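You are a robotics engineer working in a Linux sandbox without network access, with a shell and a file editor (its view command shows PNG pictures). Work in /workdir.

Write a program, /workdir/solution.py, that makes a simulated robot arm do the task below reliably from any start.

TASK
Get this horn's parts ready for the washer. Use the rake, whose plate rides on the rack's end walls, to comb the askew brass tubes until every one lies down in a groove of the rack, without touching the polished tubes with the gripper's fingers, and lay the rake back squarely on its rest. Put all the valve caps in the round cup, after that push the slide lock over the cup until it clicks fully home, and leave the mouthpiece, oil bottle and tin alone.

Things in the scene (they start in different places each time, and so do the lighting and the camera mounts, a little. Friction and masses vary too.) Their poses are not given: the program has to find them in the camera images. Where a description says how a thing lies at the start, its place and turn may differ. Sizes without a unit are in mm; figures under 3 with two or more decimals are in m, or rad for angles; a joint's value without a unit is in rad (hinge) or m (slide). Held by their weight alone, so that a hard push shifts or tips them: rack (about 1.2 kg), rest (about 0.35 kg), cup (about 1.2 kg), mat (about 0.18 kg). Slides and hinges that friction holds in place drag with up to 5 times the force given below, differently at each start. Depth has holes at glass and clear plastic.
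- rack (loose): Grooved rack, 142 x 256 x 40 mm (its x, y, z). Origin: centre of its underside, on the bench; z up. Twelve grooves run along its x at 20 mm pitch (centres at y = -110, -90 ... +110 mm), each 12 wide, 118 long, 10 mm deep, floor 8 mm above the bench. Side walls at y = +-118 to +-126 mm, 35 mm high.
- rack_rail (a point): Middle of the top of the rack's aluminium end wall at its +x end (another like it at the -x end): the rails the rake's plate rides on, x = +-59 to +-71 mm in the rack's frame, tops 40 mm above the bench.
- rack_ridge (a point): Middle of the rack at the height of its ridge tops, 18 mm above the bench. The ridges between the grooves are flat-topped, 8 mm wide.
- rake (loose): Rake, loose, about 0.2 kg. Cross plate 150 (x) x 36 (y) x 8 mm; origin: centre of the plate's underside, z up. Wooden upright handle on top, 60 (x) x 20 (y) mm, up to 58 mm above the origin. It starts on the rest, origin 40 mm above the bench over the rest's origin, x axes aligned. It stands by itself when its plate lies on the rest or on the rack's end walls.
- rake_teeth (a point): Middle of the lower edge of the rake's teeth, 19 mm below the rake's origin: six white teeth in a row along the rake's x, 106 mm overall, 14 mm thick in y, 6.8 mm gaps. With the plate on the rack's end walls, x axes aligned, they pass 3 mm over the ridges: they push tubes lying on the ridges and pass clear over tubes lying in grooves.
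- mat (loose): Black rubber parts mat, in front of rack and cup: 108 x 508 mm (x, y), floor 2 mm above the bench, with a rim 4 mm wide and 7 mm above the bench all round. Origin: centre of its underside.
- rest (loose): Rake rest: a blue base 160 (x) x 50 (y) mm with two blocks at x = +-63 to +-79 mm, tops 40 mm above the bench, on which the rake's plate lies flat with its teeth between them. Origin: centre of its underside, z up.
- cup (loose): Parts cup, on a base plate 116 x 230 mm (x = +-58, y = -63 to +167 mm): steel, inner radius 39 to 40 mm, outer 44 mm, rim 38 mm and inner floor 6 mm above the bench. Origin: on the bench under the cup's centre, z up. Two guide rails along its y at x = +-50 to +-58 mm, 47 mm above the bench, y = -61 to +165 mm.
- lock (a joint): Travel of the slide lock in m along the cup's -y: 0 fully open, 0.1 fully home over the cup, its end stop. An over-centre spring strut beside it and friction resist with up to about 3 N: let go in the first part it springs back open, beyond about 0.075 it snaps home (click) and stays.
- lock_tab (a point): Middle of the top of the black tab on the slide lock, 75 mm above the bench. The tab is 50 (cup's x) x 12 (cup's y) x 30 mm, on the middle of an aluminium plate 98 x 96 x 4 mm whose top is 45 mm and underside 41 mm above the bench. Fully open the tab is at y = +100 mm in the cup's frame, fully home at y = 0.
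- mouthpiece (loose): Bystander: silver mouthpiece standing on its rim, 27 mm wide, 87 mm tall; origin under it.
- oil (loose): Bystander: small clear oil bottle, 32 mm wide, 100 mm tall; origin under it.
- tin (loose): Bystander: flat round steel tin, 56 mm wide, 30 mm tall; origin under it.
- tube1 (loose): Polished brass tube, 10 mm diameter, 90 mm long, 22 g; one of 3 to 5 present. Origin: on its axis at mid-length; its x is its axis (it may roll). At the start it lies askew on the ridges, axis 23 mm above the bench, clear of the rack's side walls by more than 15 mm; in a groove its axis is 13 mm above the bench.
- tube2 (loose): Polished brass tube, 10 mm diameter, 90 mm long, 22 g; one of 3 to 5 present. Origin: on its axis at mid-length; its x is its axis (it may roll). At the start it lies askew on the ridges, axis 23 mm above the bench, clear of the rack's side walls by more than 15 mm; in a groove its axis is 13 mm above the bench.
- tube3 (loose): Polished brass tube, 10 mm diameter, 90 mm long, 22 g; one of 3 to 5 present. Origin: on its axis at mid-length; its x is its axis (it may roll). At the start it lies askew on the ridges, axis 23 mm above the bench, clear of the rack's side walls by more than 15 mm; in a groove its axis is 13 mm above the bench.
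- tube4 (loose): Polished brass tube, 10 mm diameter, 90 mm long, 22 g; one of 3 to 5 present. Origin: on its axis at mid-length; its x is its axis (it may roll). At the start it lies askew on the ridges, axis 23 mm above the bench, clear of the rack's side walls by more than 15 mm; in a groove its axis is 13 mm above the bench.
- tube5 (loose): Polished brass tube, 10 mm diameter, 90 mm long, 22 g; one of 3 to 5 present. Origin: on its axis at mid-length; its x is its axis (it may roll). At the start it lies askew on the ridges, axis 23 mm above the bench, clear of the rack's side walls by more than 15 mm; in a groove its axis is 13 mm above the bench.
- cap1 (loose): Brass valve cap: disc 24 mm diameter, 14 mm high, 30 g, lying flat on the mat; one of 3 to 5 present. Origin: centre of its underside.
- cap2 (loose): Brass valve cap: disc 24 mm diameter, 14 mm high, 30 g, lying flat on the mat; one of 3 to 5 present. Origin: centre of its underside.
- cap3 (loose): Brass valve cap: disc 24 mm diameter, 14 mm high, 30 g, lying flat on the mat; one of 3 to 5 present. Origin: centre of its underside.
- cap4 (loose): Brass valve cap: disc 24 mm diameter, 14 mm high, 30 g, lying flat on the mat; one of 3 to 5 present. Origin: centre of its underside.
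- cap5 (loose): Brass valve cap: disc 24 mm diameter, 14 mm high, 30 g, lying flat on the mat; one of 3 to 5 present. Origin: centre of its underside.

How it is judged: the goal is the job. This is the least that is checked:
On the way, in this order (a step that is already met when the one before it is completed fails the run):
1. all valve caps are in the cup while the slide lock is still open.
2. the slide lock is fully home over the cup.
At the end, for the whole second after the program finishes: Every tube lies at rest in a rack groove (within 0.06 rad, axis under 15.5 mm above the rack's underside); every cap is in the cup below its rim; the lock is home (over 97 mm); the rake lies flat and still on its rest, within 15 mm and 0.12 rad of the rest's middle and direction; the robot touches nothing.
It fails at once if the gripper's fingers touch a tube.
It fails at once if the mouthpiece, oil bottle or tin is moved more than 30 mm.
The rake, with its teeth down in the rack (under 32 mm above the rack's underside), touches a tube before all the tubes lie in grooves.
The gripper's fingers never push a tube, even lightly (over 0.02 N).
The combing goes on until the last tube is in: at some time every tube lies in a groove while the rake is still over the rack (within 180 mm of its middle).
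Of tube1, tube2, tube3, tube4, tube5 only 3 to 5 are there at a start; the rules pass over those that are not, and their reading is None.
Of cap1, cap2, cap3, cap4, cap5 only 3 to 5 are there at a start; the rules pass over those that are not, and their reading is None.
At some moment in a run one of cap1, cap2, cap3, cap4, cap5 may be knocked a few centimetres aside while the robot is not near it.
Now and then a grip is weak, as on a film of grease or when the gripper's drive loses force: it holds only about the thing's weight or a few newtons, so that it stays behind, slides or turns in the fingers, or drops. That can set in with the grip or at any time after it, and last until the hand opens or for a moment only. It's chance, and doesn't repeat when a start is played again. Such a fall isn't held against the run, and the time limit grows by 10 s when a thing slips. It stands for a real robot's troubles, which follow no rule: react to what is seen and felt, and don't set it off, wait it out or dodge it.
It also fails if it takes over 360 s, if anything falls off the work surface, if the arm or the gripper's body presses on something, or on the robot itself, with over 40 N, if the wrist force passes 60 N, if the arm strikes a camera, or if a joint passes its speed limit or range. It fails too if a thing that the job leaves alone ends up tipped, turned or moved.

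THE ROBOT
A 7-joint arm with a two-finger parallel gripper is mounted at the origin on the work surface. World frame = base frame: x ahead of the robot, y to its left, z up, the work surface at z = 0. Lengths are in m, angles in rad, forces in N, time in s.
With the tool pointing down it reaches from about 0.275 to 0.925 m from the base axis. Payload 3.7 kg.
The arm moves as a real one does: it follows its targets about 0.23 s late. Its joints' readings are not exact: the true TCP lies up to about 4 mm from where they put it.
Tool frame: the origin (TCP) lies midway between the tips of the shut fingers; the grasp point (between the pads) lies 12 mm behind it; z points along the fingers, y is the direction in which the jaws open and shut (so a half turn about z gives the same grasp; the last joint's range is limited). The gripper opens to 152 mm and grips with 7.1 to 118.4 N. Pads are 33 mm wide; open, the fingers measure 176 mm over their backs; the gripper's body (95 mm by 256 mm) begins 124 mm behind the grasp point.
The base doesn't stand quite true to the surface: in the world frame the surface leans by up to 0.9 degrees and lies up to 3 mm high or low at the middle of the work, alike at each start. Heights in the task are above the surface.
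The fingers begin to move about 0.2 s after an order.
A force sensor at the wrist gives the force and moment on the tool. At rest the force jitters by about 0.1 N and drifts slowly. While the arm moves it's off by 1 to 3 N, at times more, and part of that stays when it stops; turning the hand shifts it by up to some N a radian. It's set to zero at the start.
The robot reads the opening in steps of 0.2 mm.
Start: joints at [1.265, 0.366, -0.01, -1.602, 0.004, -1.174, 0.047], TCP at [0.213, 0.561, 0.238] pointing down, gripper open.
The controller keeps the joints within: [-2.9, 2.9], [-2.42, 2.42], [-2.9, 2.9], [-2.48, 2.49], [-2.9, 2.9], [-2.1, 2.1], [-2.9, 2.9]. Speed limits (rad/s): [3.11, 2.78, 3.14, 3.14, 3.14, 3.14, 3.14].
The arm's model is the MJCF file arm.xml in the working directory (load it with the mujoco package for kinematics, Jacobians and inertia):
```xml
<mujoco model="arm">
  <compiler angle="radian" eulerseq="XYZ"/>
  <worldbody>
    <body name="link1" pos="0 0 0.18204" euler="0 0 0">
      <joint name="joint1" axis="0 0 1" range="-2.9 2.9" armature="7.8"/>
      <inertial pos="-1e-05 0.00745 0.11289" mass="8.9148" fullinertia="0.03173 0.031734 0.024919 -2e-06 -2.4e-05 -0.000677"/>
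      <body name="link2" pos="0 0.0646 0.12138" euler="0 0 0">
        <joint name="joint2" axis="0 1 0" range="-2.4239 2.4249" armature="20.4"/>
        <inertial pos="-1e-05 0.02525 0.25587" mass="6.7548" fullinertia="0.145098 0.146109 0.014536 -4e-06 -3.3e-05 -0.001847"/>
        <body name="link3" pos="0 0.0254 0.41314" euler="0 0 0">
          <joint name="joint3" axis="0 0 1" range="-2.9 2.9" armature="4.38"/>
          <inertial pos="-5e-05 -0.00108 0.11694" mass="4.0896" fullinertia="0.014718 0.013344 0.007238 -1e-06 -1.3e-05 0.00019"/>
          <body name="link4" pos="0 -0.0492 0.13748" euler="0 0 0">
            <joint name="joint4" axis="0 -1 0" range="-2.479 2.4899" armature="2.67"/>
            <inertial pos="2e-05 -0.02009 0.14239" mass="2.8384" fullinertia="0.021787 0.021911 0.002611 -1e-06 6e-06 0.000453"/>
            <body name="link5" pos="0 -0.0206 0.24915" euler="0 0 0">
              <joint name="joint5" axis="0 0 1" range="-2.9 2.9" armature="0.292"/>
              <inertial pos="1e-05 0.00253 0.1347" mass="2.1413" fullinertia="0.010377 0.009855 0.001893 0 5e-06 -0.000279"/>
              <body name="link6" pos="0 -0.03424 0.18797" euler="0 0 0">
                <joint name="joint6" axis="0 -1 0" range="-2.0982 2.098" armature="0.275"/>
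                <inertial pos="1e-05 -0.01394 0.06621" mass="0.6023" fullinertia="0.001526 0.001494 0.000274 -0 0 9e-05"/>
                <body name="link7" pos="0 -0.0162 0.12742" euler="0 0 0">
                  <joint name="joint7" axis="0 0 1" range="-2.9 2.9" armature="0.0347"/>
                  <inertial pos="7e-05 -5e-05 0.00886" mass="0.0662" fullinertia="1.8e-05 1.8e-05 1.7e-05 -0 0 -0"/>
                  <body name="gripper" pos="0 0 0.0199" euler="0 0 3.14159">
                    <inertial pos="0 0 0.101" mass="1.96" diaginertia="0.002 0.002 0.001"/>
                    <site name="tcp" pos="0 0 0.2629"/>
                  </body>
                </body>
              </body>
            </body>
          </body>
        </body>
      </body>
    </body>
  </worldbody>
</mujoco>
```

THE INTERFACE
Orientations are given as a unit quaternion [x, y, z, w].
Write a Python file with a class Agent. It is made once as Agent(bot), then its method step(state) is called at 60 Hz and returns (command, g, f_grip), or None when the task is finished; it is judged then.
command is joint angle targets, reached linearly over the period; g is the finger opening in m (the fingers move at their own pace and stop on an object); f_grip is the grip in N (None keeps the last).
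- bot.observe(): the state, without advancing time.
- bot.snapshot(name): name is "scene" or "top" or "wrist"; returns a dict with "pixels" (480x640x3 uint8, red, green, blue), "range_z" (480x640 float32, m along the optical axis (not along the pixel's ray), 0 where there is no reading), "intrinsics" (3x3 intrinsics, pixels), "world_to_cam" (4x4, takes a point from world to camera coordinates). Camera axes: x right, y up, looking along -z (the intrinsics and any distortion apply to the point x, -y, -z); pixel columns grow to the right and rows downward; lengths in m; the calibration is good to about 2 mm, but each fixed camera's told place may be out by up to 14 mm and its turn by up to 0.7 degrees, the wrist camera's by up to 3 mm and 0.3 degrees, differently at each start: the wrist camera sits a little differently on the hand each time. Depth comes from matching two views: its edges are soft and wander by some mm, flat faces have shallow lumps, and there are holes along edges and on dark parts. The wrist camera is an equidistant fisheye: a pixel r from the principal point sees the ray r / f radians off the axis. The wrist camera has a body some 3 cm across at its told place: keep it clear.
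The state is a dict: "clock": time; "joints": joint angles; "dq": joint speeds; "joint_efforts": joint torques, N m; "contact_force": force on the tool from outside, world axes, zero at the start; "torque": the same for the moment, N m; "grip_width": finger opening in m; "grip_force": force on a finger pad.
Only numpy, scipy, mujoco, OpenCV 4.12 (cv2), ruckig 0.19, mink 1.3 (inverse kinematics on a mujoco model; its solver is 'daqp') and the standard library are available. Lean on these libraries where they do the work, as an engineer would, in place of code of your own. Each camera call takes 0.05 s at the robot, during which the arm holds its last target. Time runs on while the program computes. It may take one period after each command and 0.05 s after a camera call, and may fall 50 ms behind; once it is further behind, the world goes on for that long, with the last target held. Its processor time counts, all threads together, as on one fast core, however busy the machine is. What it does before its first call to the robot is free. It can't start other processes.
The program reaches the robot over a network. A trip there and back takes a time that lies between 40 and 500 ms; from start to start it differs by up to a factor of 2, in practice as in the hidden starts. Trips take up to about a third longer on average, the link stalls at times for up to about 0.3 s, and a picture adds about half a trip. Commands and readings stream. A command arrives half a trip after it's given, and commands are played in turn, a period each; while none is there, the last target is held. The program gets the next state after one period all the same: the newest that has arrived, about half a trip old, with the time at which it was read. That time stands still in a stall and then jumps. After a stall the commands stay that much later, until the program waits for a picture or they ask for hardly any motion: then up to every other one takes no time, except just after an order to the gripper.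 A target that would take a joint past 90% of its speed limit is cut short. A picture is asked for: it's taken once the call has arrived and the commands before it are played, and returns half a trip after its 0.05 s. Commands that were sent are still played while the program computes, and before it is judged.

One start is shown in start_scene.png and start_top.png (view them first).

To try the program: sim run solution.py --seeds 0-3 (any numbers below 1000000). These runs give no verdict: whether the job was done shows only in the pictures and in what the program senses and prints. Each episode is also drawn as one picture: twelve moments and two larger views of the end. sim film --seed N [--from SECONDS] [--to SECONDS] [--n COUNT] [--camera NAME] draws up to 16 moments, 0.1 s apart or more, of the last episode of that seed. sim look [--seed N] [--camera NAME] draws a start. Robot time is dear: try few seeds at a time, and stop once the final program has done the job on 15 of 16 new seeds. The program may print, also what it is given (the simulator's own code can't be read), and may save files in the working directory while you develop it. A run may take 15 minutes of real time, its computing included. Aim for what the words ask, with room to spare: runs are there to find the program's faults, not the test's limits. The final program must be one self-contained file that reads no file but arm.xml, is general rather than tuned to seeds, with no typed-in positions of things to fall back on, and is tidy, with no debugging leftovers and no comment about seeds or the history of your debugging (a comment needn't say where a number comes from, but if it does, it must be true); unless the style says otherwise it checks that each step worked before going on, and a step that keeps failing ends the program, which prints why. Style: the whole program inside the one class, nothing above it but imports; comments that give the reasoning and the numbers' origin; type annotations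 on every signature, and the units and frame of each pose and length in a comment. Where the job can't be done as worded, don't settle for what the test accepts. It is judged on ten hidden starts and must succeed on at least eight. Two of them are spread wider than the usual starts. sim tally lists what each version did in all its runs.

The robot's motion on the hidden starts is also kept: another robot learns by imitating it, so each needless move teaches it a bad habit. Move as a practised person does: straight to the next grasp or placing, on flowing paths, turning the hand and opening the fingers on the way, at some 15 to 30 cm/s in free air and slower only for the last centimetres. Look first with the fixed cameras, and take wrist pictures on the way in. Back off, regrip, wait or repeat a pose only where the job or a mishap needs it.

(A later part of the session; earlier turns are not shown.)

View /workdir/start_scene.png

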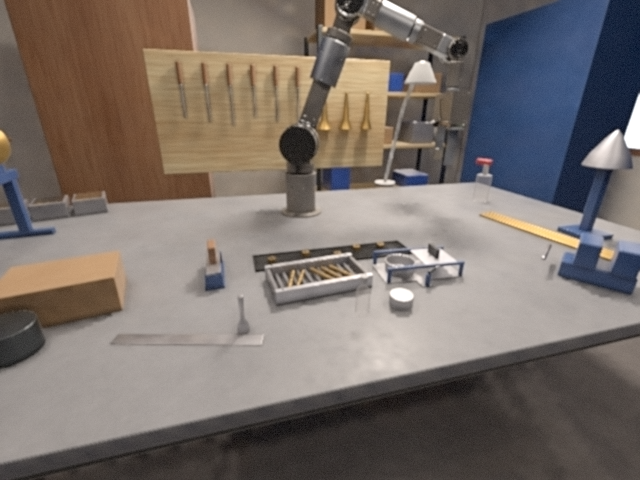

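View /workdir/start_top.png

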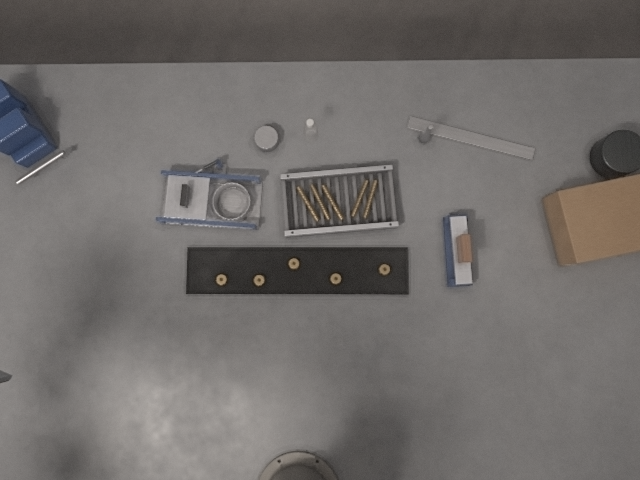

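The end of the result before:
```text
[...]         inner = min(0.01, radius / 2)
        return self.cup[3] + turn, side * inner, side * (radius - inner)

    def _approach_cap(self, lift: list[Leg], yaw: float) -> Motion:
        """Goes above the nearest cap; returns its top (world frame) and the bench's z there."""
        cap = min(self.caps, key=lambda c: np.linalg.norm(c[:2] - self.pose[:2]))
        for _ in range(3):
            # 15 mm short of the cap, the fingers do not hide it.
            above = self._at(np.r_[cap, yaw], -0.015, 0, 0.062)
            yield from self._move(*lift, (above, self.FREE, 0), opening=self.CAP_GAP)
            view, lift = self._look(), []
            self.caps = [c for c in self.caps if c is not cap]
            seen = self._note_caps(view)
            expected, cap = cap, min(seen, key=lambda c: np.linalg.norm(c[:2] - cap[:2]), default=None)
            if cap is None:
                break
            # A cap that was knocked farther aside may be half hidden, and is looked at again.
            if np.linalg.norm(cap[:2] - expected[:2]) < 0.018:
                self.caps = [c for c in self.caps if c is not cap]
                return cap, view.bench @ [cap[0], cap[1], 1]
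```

```bash
cd /workdir && cat > ends.py <<'E'
import cv2, sys, glob, os, numpy as np
rows=[]
for s in sys.argv[1:]:
    f=max(glob.glob(f'pics/film_*_{s}.png'),key=os.path.getmtime)
    im=cv2.imread(f)[675:]
    a=im[60:330,100:600]; b=im[90:360,660:1160]
    r=cv2.resize(np.hstack([a,b]),None,fx=1.4,fy=1.4,interpolation=cv2.INTER_CUBIC)
    cv2.putText(r,s,(5,25),0,0.9,(0,255,255),2); rows.append(r)
cv2.imwrite('pics/ends.png',np.vstack(rows))
E
python ends.py 101 102 103; sed -n 420,880p solution.py
```

View /workdir/pics/ends.png

```bash
cd /workdir && sim run solution.py --seeds 104-107
```

```text
                return cap, view.bench @ [cap[0], cap[1], 1]
        raise self.Mishap("it is not where it was seen")

    def _take_cap(self, cap: np.ndarray, bench: float, yaw: float, offset: float) -> Motion:
        """Grips the cap whose top is at cap (world frame), offset along the tool's x."""
        # The upper 7 mm of a flat cap keep the tips above the mat's 7 mm rim; a cap that stands
        # on its edge on mat or bench (24 to 26 mm high) is taken as low.
        tips = cap[2] - bench - 0.007 if cap[2] - bench > 0.029 else 0.009
        # Only if the fingers lack room does the hand turn away from the yaw that the cup needs,
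        # as far as the last joint (+-2.9 rad) allows, or open less.
        yaws = [yaw] + sorted(np.arctan2(cap[1], cap[0]) + np.linspace(-2.6, 2.6, 27), key=lambda y: abs(y - yaw))
        grasps = []
        for opening, turn in itertools.product((self.CAP_GAP, 0.031), yaws):
            pose = self._at(np.r_[cap[:2], bench + tips, turn], -offset, 0, 0)
            grasps.append((self._finger_room(pose, opening, tips), opening, pose))
            if grasps[-1][0] > 0.003:
                break
        room, self.opening, pose = max(grasps, key=lambda grasp: grasp[0])
        if room < 0:
            raise self.Failure("a cap lies where the fingers cannot get around it")
        turning = [(np.r_[pose[:2], self.pose[2] - 0.005, pose[3]], self.FREE, 0.005)] if len(grasps) > 1 else []
        yield from self._move(*turning, (self._at(pose, 0, 0, 0.018), self.BRISK, 0.012), (pose, self.NEAR, 0))
        yield from self._close(0.012, 0.029)  # 24 mm across, 14 mm if it stands on its edge

    def _finger_room(self, pose: np.ndarray, opening: float, tips: float) -> float:
        """Distance from the fingers at a tool pose to what stands above the height tips."""
        half = opening / 2  # each finger is 33 mm wide and 12 mm thick
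        outline = np.array([self._at(pose, x, side * y, 0) for x in np.linspace(-0.0165, 0.0165, 7)
                            for y in (half, half + 0.006, half + 0.012) for side in (-1, 1)])
        gaps = [np.linalg.norm(outline[:, :2] - other[:2], axis=1).min() - 0.012 for other in self.caps]
        for shape, frame in ((self.RACK, self.rack), (self.CUP, self.cup), (self.RAKE, self.rest)):
            gaps += [self._outside(part, *self._within(frame, outline), 0).min() / 1000
                     for part in shape if part.top / 1000 > tips - 0.002]
        return min(gaps)

    def _deliver_cap(self, cap: np.ndarray, yaw: float, inner: float, offset: float) -> Motion:
        """Carries the held cap from cap (world frame) to the place that _next_place gave."""
        # The hand must not come down on a cap that lies badly, so it looks in on the way, from
        # 40 mm short of the cup's middle, where it hides little.
        yield from self._move((self._raised_to(max(self.cup[2] + self.OVER, cap[2] + 0.03)), self.BRISK, 0.03),
                              (self._at(np.r_[self.cup[:3], yaw], -0.04, 0, 0.088), self.FREE, 0),
                              watch=self._watch_cap)
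        view = self._look()
        self._locate_cup(view)
        middle = np.r_[self.cup[:3], yaw]
        x, y = self._within(middle, view.points)
        pile = view.brass & (np.hypot(x, y) < 0.035) & (view.height < 0.05)
        tips = 0.0225  # just above the caps that lie flat; the held one hangs 7 mm lower
        for under, clearance in (((abs(x - inner) < 0.018) & (abs(y) < 0.028), 0.0015),
                                 (np.hypot(x - inner - offset, y) < 0.009, 0.007)):
            heights = np.sort(view.height[pile & under])
            if len(heights) > 20:  # fewer are stray readings
                tips = max(tips, heights[-20] + clearance)
        # Slanting outwards leaves the fingers some 5 mm of room where they pass the rim.
        yield from self._move((self._at(middle, inner / 2, 0, max(0.058, tips + 0.016)), self.BRISK, 0.008),
                              (self._at(middle, inner, 0, tips + 0.007), self.NEAR, 0.002),
                              (self._at(middle, inner, 0, tips), 0.04, 0), watch=self._watch_cap)
        yield from self._open(0.029)
        self.cupped += 1

    def _locate_cup(self, view: View) -> None:
        """Updates the open cup's pose, and makes sure that its rim is where that says."""
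        # The turned hand may hide the lock, so the search goes by the rim alone: 38 mm high,
        # its middle 41.7 mm out.
        level = view.points[(abs(view.height - 0.037) < 0.003) & ~view.brass]
        level = level[np.hypot(*self._within(self.cup, level)) < 0.075]
        steps = np.arange(-0.03, 0.031, 0.003)
        start = max((self.cup + [x, y, 0, 0] for x in steps for y in steps),
                    key=lambda pose: np.sum(abs(np.hypot(*self._within(pose, level)) - 0.0417) < 0.003))
        self.cup = self._refine(view, self.CUP, start)[0]
        radius = np.hypot(*self._within(self.cup, level))
        on_rim = abs(radius[(radius > 0.028) & (radius < 0.049)] - 0.0417) < 0.003
        if on_rim.sum() < 100 or on_rim.mean() < 0.7:
            raise self.Failure("the wrist camera does not show the cup's rim")

    def _watch_cap(self) -> None:
        """Notices the fingers closing on nothing."""
        if self.state["grip_width"] < 0.01:
            raise self.Mishap("it slipped from the fingers")

    def _note_caps(self, view: View) -> list[np.ndarray]:
        """Returns the loose caps in view, and lets them replace the entries nearest to them."""
        seen = self._find_caps(view)[0]
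        old = sorted(self.caps, key=lambda c: -min((np.linalg.norm(c[:2] - s[:2]) for s in seen), default=0))
        self.caps = seen + old[:max(self.cap_count - self.cupped - len(seen), 0)]
        return seen

    def _hunt_caps(self, lift: list[Leg], where: np.ndarray) -> Motion:
        """Looks for a missing cap around the pose where, from higher up if that finds none."""
        for back, height in ((0.04, 0.12), (0.12, 0.24)):
            over = self._at(np.r_[where[:2], self.cup[2:]], -back, 0, height)
            yield from self._move(*lift, (over, self.FREE, 0), opening=self.CAP_GAP)
            (seen, cupped), lift = self._find_caps(self._look()), []
            self.caps = seen + [c for c in self.caps if all(np.linalg.norm(c[:2] - s[:2]) > 0.018 for s in seen)]
            # It may have fallen into the cup.
            self.cupped = max(self.cupped, min(cupped, self.cap_count - len(self.caps)))
            if len(self.caps) + self.cupped >= self.cap_count:
                return

    def _find_caps(self, view: View) -> tuple[list[np.ndarray], int]:
        """Returns the tops of the loose caps (world frame) and the number seen in the cup."""
        pick = view.brass & (view.height > 0.004) & (view.height < 0.11)
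        points, height = view.points[pick], view.height[pick]
        # In the rack, brass is a tube, unless the tubes are down and it stands above them; on
        # the cup's steel wall it is a reflection.
        x, y = self._within(self.rack, points)
        tube = (abs(x) < 0.065) & (abs(y) < 0.122) & (height < (0.023 if self.cap_count else 1))
        wall = (abs(np.hypot(*self._within(self.cup, points)) - 0.041) < 0.005) & (height < 0.04)
        points, height = points[~tube & ~wall], height[~tube & ~wall]
        # A cap fills a 12 mm disc and leaves a ring around it mostly empty; other brass doesn't.
        # The grid spans rack, cup and mat with some 15 cm to spare.
        cell, size, corner = 0.003, (200, 285), self.rack[:2] - [0.42, 0.33]
        radius = np.hypot(*np.mgrid[-8:9, -8:9]) * cell
        disc, ring = radius < 0.012, abs(radius - 0.02) < 0.003
        filled = np.float32(self._raster(points, corner, size, cell) > 0)
        kernel = np.float32(disc / disc.sum() - ring / ring.sum())
        score = cv2.filter2D(filled, -1, kernel, borderType=cv2.BORDER_CONSTANT)
        loose, cupped = [], 0
        while score.max() > 0.5:
            i, j = np.unravel_index(score.argmax(), size)
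            cv2.circle(score, (int(j), int(i)), 6, 0, -1)
            xy = corner + np.array([i, j]) * cell
            for _ in range(2):
                own = np.linalg.norm(points[:, :2] - xy, axis=1) < 0.014
                top = np.percentile(height[own], 70)
                xy = points[own & (height > top - 0.004), :2].mean(0)
            if np.percentile(height[own], 97) > 0.065:
                continue  # wood and cardboard have much the same colour, but stand higher
            if np.hypot(*self._within(self.cup, xy)) < 0.044 and top < 0.038:
                cupped += 1
            else:
                loose.append(np.r_[xy, view.bench @ [*xy, 1] + top])
        return loose, cupped

    # ------------------------------------------------------------------ lock

    def _shut_lock(self) -> Motion:
        """Slides the lock home by its tab, starting above the tab.

        The cup slides on the bench more easily than the lock does in the cup. So the fingers
        pinch the tab and slip down it as they push: their friction presses the cup onto the
        bench with a steady force, whatever the error in height.
        """
        travel = 0.0
        for attempt in range(self.TRIES):
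            y = 0.1 - travel  # the tab's, in the cup's frame
            try:
                yield from self._move((self._at(self.cup, 0, y, 0.085), self.BRISK, 0.008),
                                      (self._at(self.cup, 0, y, 0.067), self.NEAR, 0))
                yield from self._close(0.008, 0.016, min(self.SQUEEZE + 3 * attempt, 18))
                # 3 mm past the end stop covers the arm's give and the error in the cup's place.
                self.pressing = True
                yield from self._move((self._at(self.cup, 0, y, 0.064), 0.03, 0.002),
                                      (self._at(self.cup, 0, -0.003 - 0.002 * attempt, 0.054), self.NEAR, 0),
                                      watch=functools.partial(self._watch_push, y))
                yield from self._catch_up()
            except self.Mishap as why:
                print(f"Lock: {why}; pushing again.")
            self.pressing = False
            yield from self._open(0.036)
            yield from self._move((self._raised_to(self.cup[2] + 0.115), self.BRISK, 0))
            travel = self._locate_lock(self._look())
            if travel > 0.098:  # the pictures give the travel to about 1 mm
                return
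        raise self.Failure(f"the lock stops at {travel * 1000:.0f} mm of its 100 mm")

    def _watch_push(self, start: float) -> None:
        """Notices that the push, begun at y = start (cup's frame), does not hold the cup down."""
        pushed = start - self._within(self.cup, self._tool_pose())[1]
        if pushed > 0.01 and self.state["contact_force"][2] < 6:  # a sound grip presses with 20 N
            raise self.Mishap("the grip on the tab is weak")

    def _locate_lock(self, view: View) -> float:
        """Updates the cup's pose after a push and returns the lock's travel."""
        score, pose, travel = max(((*self._search(view, self.CUP, self.cup, 0.1, 0.16, t), t)
                                   for t in np.linspace(0, 0.1, 6)), key=lambda found: found[0])
        if score < 0.65:
            raise self.Failure("the wrist camera does not show the lock")
        self.cup, travel = self._refine(view, self.CUP, pose, travel)
        return travel

    # ------------------------------------------------------------------ arm and gripper

    def _tool_frame(self) -> np.ndarray:
        """The tool's measured 4 x 4 transform to the world frame."""
        self.measured.update(self.state["joints"])
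        return self.measured.get_transform_frame_to_world("tcp", "site").as_matrix()

    def _tool_pose(self) -> np.ndarray:
        """The measured tool pose, which is about half a second behind the commanded one."""
        frame = self._tool_frame()
        return np.r_[frame[:3, 3], np.arctan2(frame[1, 0], frame[0, 0])]

    def _raised_to(self, z: float) -> np.ndarray:
        """The commanded tool pose with another z (world frame)."""
        return np.r_[self.pose[:2], z, self.pose[3]]

    def _aim(self, pose: np.ndarray) -> None:
        """Sets the joint targets for a tool pose one period's travel from the last."""
        c, s = np.cos(pose[3]), np.sin(pose[3])
        turn = mink.SO3.from_matrix(np.array([[c, s, 0], [s, -c, 0], [0, 0, -1.0]]))
        self.tool_task.set_target(mink.SE3.from_rotation_and_translation(turn, pose[:3]))
        before = self.target.q
        for _ in range(2):
            change = mink.solve_ik(self.target, [self.tool_task, self.elbow_task], 1.0, "daqp", 1e-6,
                                   limits=self.limits)
            self.target.integrate_inplace(change, 1.0)
        self.pose = pose
        # A joint that reverses would stick while the others go on, throwing the hand 5 mm off
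        # its path; its target is led through the play instead.
        drive = np.clip(self.drive + (self.target.q - before) / 0.0004, -1, 1)
        self.lead += self.PLAY * (drive - self.drive)
        self.drive = drive

    def _profile(self, length: float, speed: float) -> np.ndarray:
        """Share of a jerk-limited move of the given length that is done after each period."""
        ask, plan = ruckig.InputParameter(1), ruckig.Trajectory(1)
        ask.target_position, ask.max_velocity = [length], [speed]
        ask.max_acceleration, ask.max_jerk = [0.8], [6.0]
        ruckig.Ruckig(1).calculate(ask, plan)
        times = np.minimum(np.arange(1, plan.duration / self.PERIOD + 1) * self.PERIOD, plan.duration)
        return np.array([plan.at_time(t)[0][0] for t in times]) / length

    def _move(self, *legs: Leg, watch: Optional[Callable[[], None]] = None, opening: Optional[float] = None) -> Motion:
        """Runs through the legs; they overlap in time and add up, which rounds the corners.

        watch is called every period and may raise a Mishap, which brakes the move. The fingers
        go to opening on the way, once they are too high to be in the cup.
        """
        parts, here, tick = [], self.pose, 0
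        for goal, speed, blend in legs:
            delta, here = goal - here, goal
            length = max(np.linalg.norm(delta[:3]), 0.2 * abs(delta[3]), 1e-5)  # 1 rad as 0.2 m
            share = self._profile(length, speed)
            parts.append((tick + np.arange(len(share)), share, delta))
            tick += int(np.argmax((1 - share) * length <= blend + 1e-7)) + 1
        ticks = np.arange(max(when[-1] for when, _, _ in parts) + 1)
        path = self.pose + sum(np.outer(np.interp(ticks, when, share, left=0), delta) for when, share, delta in parts)
        self.trim, stride = 0.0, np.zeros(4)
        pressed = np.linalg.norm(self.state["contact_force"]) > self.FORCE_LIMIT  # backing out
        try:
            for pose in path:
                pose = pose + [0, 0, self.trim, 0]
                stride = pose - self.pose
                self._aim(pose)
                if opening and pose[2] > self.cup[2] + 0.06:
                    self.opening = opening
                yield
                if not pressed and np.linalg.norm(self.state["contact_force"]) > self.FORCE_LIMIT:
                    raise self.Bump("the hand ran into something")
                if watch:
                    watch()
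        except self.Mishap:
            for share in np.linspace(1, 0, 10)[1:]:
                self._aim(self.pose + share * stride)
                yield
            raise

    def _catch_up(self) -> Motion:
        """Waits, 1.5 s at most, until the lagging arm has all but finished its move."""
        for tick in range(90):
            yield
            if tick > 12 and abs(self.state["dq"]).max() < 0.05:
                return

    def _close(self, least: float, most: float, squeeze: float = SQUEEZE) -> Motion:
        """Shuts the fingers and checks that they hold something of a width in the given range."""
        self.opening, self.squeeze = 0.0, squeeze
        touched = np.inf  # when the fingers reached the thing, s
        for _ in range(180):  # 3 s is twice what the fingers and the slowest link need
            yield
            width, clock = self.state["grip_width"], self.state["clock"]
            if width < most:
                touched = min(touched, clock)
                if width > least and self.state["grip_force"] > 0.7 * squeeze:
                    return
                if width < least or clock > touched + 0.3:
                    break
        raise self.Mishap("the fingers did not get a firm grip")

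    def _open(self, width: float) -> Motion:
        """Opens the fingers to width and waits until they have let go."""
        self.opening, enough = width, min(width - 0.002, self.state["grip_width"] + 0.01)
        for _ in range(150):
            yield
            if self.state["grip_width"] > enough:
                return
        raise self.Failure("the fingers do not open")

    # ------------------------------------------------------------------ geometry and vision

    @staticmethod
    def _at(frame: np.ndarray, x: float, y: float, z: float) -> np.ndarray:
        """The pose at x, y, z in the frame of the given pose, turned as that is."""
        c, s = np.cos(frame[3]), np.sin(frame[3])
        return frame + np.array([c * x - s * y, s * x + c * y, z, 0])

    @staticmethod
    def _within(frame: np.ndarray, points: np.ndarray) -> tuple[np.ndarray, np.ndarray]:
        """The x and y of world points in the frame of the given pose."""
        c, s = float(np.cos(frame[3])), float(np.sin(frame[3]))
        dx, dy = points[..., 0] - float(frame[0]), points[..., 1] - float(frame[1])
        return c * dx + s * dy, c * dy - s * dx

    @staticmethod
    def _outside(part: Part, x: np.ndarray, y: np.ndarray, travel: float) -> np.ndarray:
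        """How far in mm points (m, the thing's frame) lie outside a part, at a lock's travel."""
        x, y = x * 1000 - part.x, (y + part.slides * travel) * 1000 - part.y
        if part.half_y == 0:
            return abs(np.hypot(x, y) - part.half_x) - 2.5
        return np.maximum(abs(x) - part.half_x, abs(y) - part.half_y)

    @staticmethod
    def _raster(points: np.ndarray, corner: np.ndarray, size: tuple[int, int], cell: float,
                weights: Optional[np.ndarray] = None) -> np.ndarray:
        """Counts world points, or sums their weights, on a grid whose first cell is at corner."""
        i, j = (np.rint((points[:, k] - float(corner[k])) / cell).astype(np.int32) for k in (0, 1))
        inside = (i >= 0) & (j >= 0) & (i < size[0]) & (j < size[1])
        sums = np.bincount((i * size[1] + j)[inside], None if weights is None else weights[inside], size[0] * size[1])
        return sums.reshape(size).astype(np.float32)

    def _look(self, camera: str = "wrist") -> View:
        """Takes a picture; that takes long enough for the state to need renewing."""
        shot = self.bot.snapshot(camera)
        self.state = self.bot.observe()
        return self._view(shot, camera)

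    def _view(self, shot: dict, camera: str) -> View:
        """Turns a picture into world points and fits the bench to them."""
        wrist = camera == "wrist"
        if camera not in self.rays:
            k = shot["intrinsics"]
            v, u = np.mgrid[:480, :640]
            a, b = (u - k[0, 2]) / k[0, 0], (v - k[1, 2]) / k[1, 1]
            if wrist:  # equidistant fisheye
                r = np.hypot(a, b) + 1e-9
                a, b = a * np.tan(r) / r, b * np.tan(r) / r
            self.rays[camera] = np.stack([a, -b, -np.ones_like(a)], -1).reshape(-1, 3).astype(np.float32)
        to_world = np.linalg.inv(shot["world_to_cam"])
        eye = to_world[:3, 3] + wrist * to_world[:3, :3] @ self.eye_shift
        depth = shot["range_z"][:335 if wrist else None].ravel()  # lower rows show only the hand
        seen = np.flatnonzero(depth > 0)
        in_camera = self.rays[camera].take(seen, 0) * depth[seen, None]
        points = in_camera @ np.float32(to_world[:3, :3].T) + np.float32(eye)
        hue, saturation, value = cv2.cvtColor(shot["pixels"], cv2.COLOR_RGB2HSV).reshape(-1, 3).take(seen, 0).T
        brass = (hue >= 13) & (hue <= 30) & (saturation > 65) & (value > 50)

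        # The black mat is left out of the fit: its floor is too near the bench to be trimmed.
        sample, light = points[::23].astype(float), value[::23]
        low = abs(sample[:, 2]) < 0.04
        sample = sample[low & (light > 0.7 * np.median(light[low]))]
        basis, bench = np.c_[sample[:, :2], np.ones(len(sample))], np.array([0, 0, np.median(sample[:, 2])])
        for band in (0.015, 0.006, 0.003, 0.002, 0.002):
            near = abs(basis @ bench - sample[:, 2]) < band
            bench = np.linalg.lstsq(basis[near], sample[near, 2], rcond=None)[0]
        height = points @ np.float32([-bench[0], -bench[1], 1]) - np.float32(bench[2])
        return self.View(points, height, brass, eye, bench)

    def _calibrate(self) -> None:
        """Finds the wrist camera's mounting error from where it sees the open pads, at rest."""
        shot, tool = self.bot.snapshot("wrist"), self._tool_frame()
        points = (self._view(shot, "wrist").points - tool[:3, 3]) @ tool[:3, :3] * 1000  # mm, tool frame
        x, y, z = points[(points[:, 2] < 0) & (points[:, 2] > -60) & (abs(points[:, 0]) < 30)].T
        errors = []
        for side in (1, -1):
            out = side * y - self.state["grip_width"] * 500
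            face = np.median(out[(abs(out) < 6) & (abs(x) < 9) & (abs(z + 25) < 13)])
            edge = np.median(x[(abs(out - face - 5.5) < 2.5) & (abs(z + 30) < 15) & (x > 8)])
            ledge = np.median(z[(abs(out - face - 1.5) < 0.7) & (abs(x - edge + 14) < 9) & (abs(z + 45) < 8)])
            # A pad is 33 mm wide and, as measured in wrist pictures, ends 44.5 mm behind the tips.
            errors.append([edge - 16.5, side * face, ledge + 44.5])
        error = np.clip(np.nan_to_num(np.mean(errors, 0)), -5, 5) / 1000
        self.eye_shift = -shot["world_to_cam"][:3, :3] @ tool[:3, :3] @ error
        told = np.linalg.inv(shot["world_to_cam"] @ tool)[:3, 3]
        self.eye_place = (told - error) * [1, -1, -1]

    def _search(self, view: View, shape: tuple[Part, ...], near: Optional[np.ndarray] = None,
                span: float = 0.0, swing: float = 0.0, travel: float = 0.0) -> tuple[float, np.ndarray]:
        """Matches a shape to the view's heights; returns the score (1 is perfect) and the pose.

        It searches within span and swing of the pose near, or else all the bench in reach.
        """
        cell = 0.004 if near is not None else 0.006
        reach = int(max(np.hypot(abs(p.x) + p.half_x, abs(p.y) + p.half_y) for p in shape) / 1000 / cell) + 4
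        if near is None:  # x from 0.06 to 1.07 m and y within 0.78 m, world frame
            corner, size, yaws = np.array([0.06, -0.78]), (168, 260), np.arange(-1.2, 1.21, 0.06)
            keep = np.ones(len(view.height), bool)
        else:
            half = reach + int(span / cell)
            corner, size = near[:2] - half * cell, (2 * half + 1, 2 * half + 1)
            yaws = near[3] + np.arange(-swing, swing + 0.01, 0.053)
            keep = view.height < shape[-1].top / 1000 + 0.012  # anything higher is the hand
        count = self._raster(view.points[keep], corner, size, cell)
        total = self._raster(view.points[keep], corner, size, cell, np.clip(view.height[keep] * 1000, 0, 120))
        blur = 0.004 / cell
        known = cv2.GaussianBlur(np.float32(count > 0), (0, 0), blur)
        relief = cv2.GaussianBlur(total / np.maximum(count, 1), (0, 0), blur) / (known + 1e-3)
        axis = np.arange(-2 * reach, 2 * reach + 1, dtype=np.float32) * cell / 2
        grid = np.stack(np.meshgrid(axis, axis, indexing="ij"), -1)
        best = (-np.inf, 0, 0, 0.0)
        for yaw in yaws:
            x, y = self._within(np.array([0, 0, 0, yaw]), grid)
            model = np.zeros_like(x)
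            for part in shape:
                model[self._outside(part, x, y, travel) <= 0] = part.top
            model = cv2.GaussianBlur(model, (0, 0), 2.5 * blur)[::2, ::2]
            footprint = cv2.dilate(np.float32(model > 1), None)
            # The squared difference over the cells seen, expanded into correlations; a hidden
            # cell counts as a quarter of a miss.
            gain = sum(cv2.matchTemplate(image, kernel, cv2.TM_CCORR) for image, kernel in (
                (known * relief, 2 * model), (known * relief ** 2, -footprint), (0.75 * (1 - known), model ** 2)))
            _, score, _, (j, i) = cv2.minMaxLoc(gain / (model ** 2).sum())
            best = max(best, (score, i, j, yaw))
        xy = corner + (np.array(best[1:3]) + reach) * cell
        return best[0], np.r_[xy, view.bench @ [*xy, 1], best[3]]

    def _refine(self, view: View, shape: tuple[Part, ...], pose: np.ndarray,
                travel: Optional[float] = None) -> tuple[np.ndarray, float]:
        """Fits the outlines of a shape's flat tops to the view; returns pose and lock travel.

        The travel is fitted too if a first guess is given, and is otherwise held at 0.
        """
        held, travel = travel is None, travel or 0.0
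        x, y = self._within(pose, view.points)
        close = np.flatnonzero((abs(x) < 0.12) & (abs(y) < 0.2))[::2]
        points, height = view.points[close, :2], view.height[close]
        eye_height = view.eye[2] - view.bench @ [*view.eye[:2], 1]
        levels = []
        for level in sorted({p.top for p in shape if p.top > 30}):
            # A ray ends on this level (solid), passes through it (empty), or is stopped above
            # it and says nothing.
            parts, top = [p for p in shape if p.top == level], level / 1000
            tells = height < top + 0.003
            solid = height[tells] > top - 0.0035
            along = np.where(solid, 1, (eye_height - top) / (eye_height - height[tells]))
            cross = view.eye[:2] + (points[tells] - view.eye[:2]) * along[:, None]
            edge = abs(np.min([self._outside(p, *self._within(pose, cross), travel) for p in parts], 0)) < 12
            levels.append((parts, cross[edge], solid[edge]))

        def misfit(guess: np.ndarray, soft: float) -> np.ndarray:
            """Residuals for guess = [x, y, yaw, travel], the outlines blurred by soft mm."""
            frame, out = np.array([guess[0], guess[1], 0, guess[2]]), [[(guess[3] - travel) * (1e5 if held else 1)]]
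            for level_parts, level_cross, level_solid in levels:
                local = self._within(frame, level_cross)
                outside = np.min([self._outside(p, *local, guess[3]) for p in level_parts], 0)
                out.append(expit(-outside / soft) - level_solid)
            return np.concatenate(out)

        fit = np.r_[pose[[0, 1, 3]], travel]
        for softness in (2.5, 1.2):
            fit = least_squares(misfit, fit, x_scale=[1e-3, 1e-3, 1e-2, 1e-3], args=(softness,),
                                ftol=1e-3, max_nfev=8).x
        return np.r_[fit[:2], view.bench @ [*fit[:2], 1], fit[2]], float(fit[3])
```

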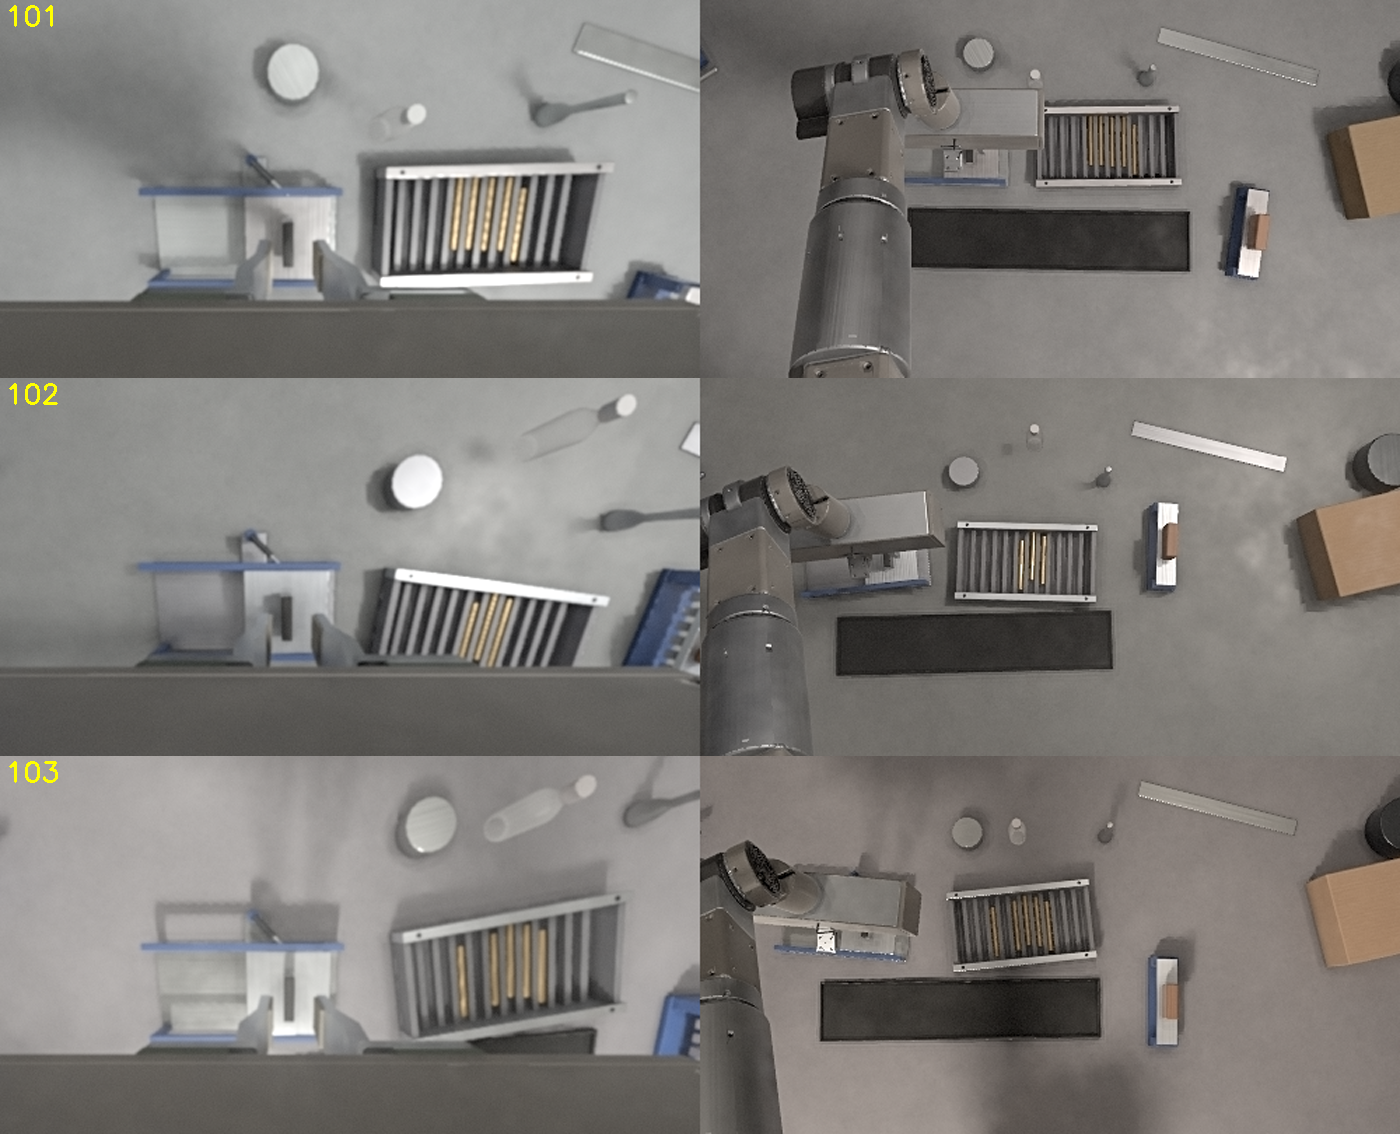

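```text
seed 104: ran (67.82 s, 0.65 s of it while the program computed)
  peaks (forces smoothed over 0.04 s; joint_speed as a share of its limit): {'wrist_N': 23.72, 'joint_speed': 0.47}
  printed:
    Cap: it slipped from the fingers; looking for it.
    Cap: it slipped from the fingers; looking for it.
    Done: tubes in their grooves, rake on its rest, caps in the cup, lock home.
seed 105: ran (64.76 s, 0.78 s of it while the program computed)
  peaks (forces smoothed over 0.04 s; joint_speed as a share of its limit): {'wrist_N': 23.19, 'joint_speed': 0.47}
  printed:
    Rake: it slipped from the fingers; taking it again.
    Done: tubes in their grooves, rake on its rest, caps in the cup, lock home.
seed 106: ran (61.44 s, 0.93 s of it while the program computed)
  peaks (forces smoothed over 0.04 s; joint_speed as a share of its limit): {'wrist_N': 27.1, 'joint_speed': 0.53}
  printed:
    Done: tubes in their grooves, rake on its rest, caps in the cup, lock home.
seed 107: ran (53.08 s, 0.61 s of it while the program computed)
  peaks (forces smoothed over 0.04 s; joint_speed as a share of its limit): {'wrist_N': 26.12, 'joint_speed': 0.58}
  printed:
    Done: tubes in their grooves, rake on its rest, caps in the cup, lock home.
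seed 104 drawn, picture: /workdir/pics/film_38_104.png
seed 105 drawn, picture: /workdir/pics/film_38_105.png
seed 106 drawn, picture: /workdir/pics/film_38_106.png
seed 107 drawn, picture: /workdir/pics/film_38_107.png
4 run
```

```bash
cd /workdir && python ends.py 104 105 106 107; sim tally | tail -1
```

View /workdir/pics/ends.png

View /workdir/pics/film_38_104.png

```text
version 14, solution.py as it stands: 8 runs, on seeds 100-107; peak wrist force 27 N, highest fall 8 mm, largest shift of a thing to be left alone 3 mm
```

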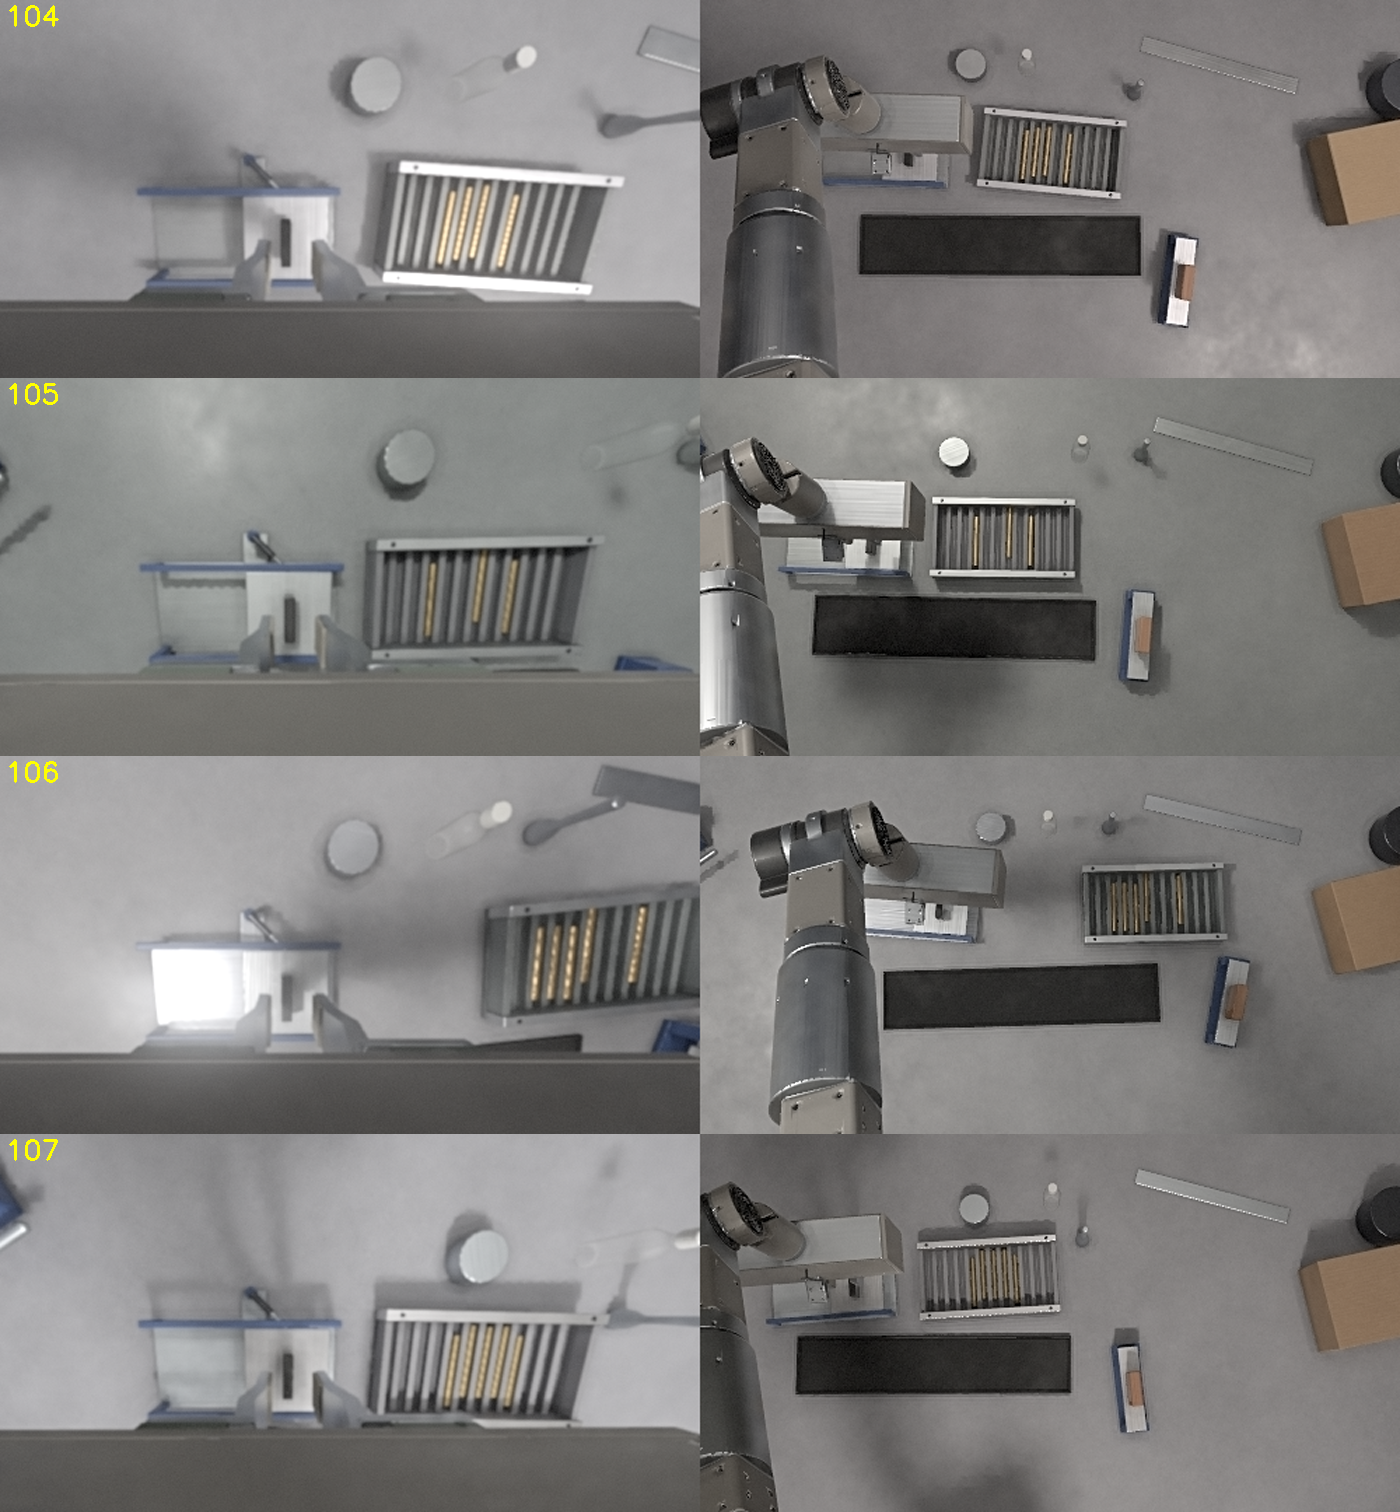

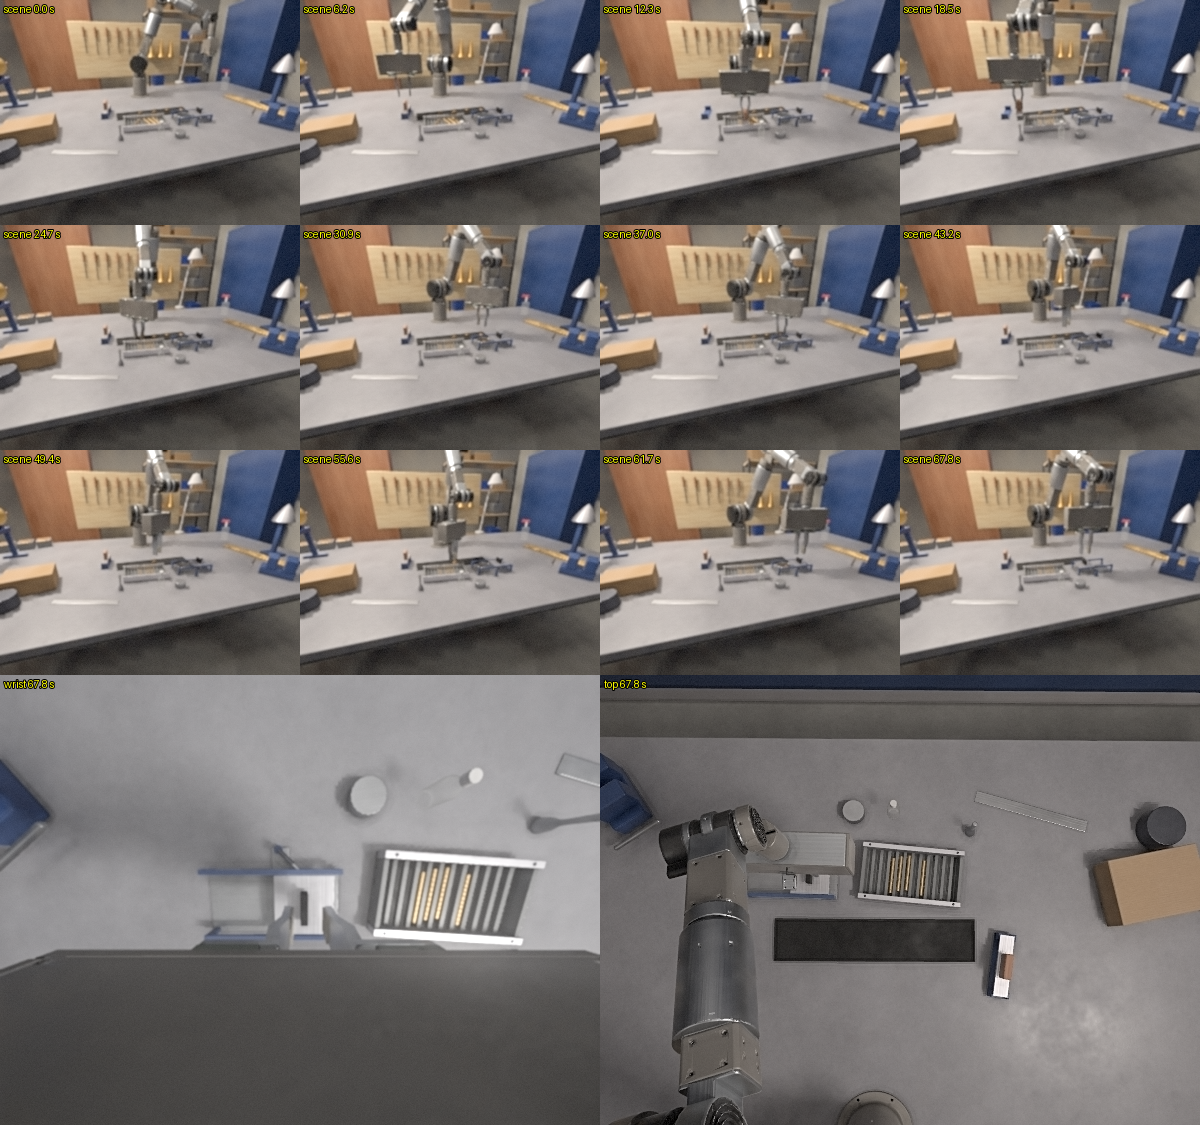

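```bash
cd /workdir && sim film --help 2>&1 | head -20; for s in 104 105 106 107; do sim film --seed $s --n 2 --camera top; done; ls -t pics | head -5
```

```text
usage: sim film [-h] [--seed SEED] [--from START] [--to STOP] [--n N]
                [--camera CAMERA]

options:
  -h, --help       show this help message and exit
  --seed SEED
  --from START
  --to STOP
  --n N
  --camera CAMERA
picture: /workdir/pics/part_2_104.png
picture: /workdir/pics/part_3_105.png
picture: /workdir/pics/part_4_106.png
picture: /workdir/pics/part_5_107.png
part_5_107.png
part_4_106.png
part_3_105.png
part_2_104.png
ends.png
```

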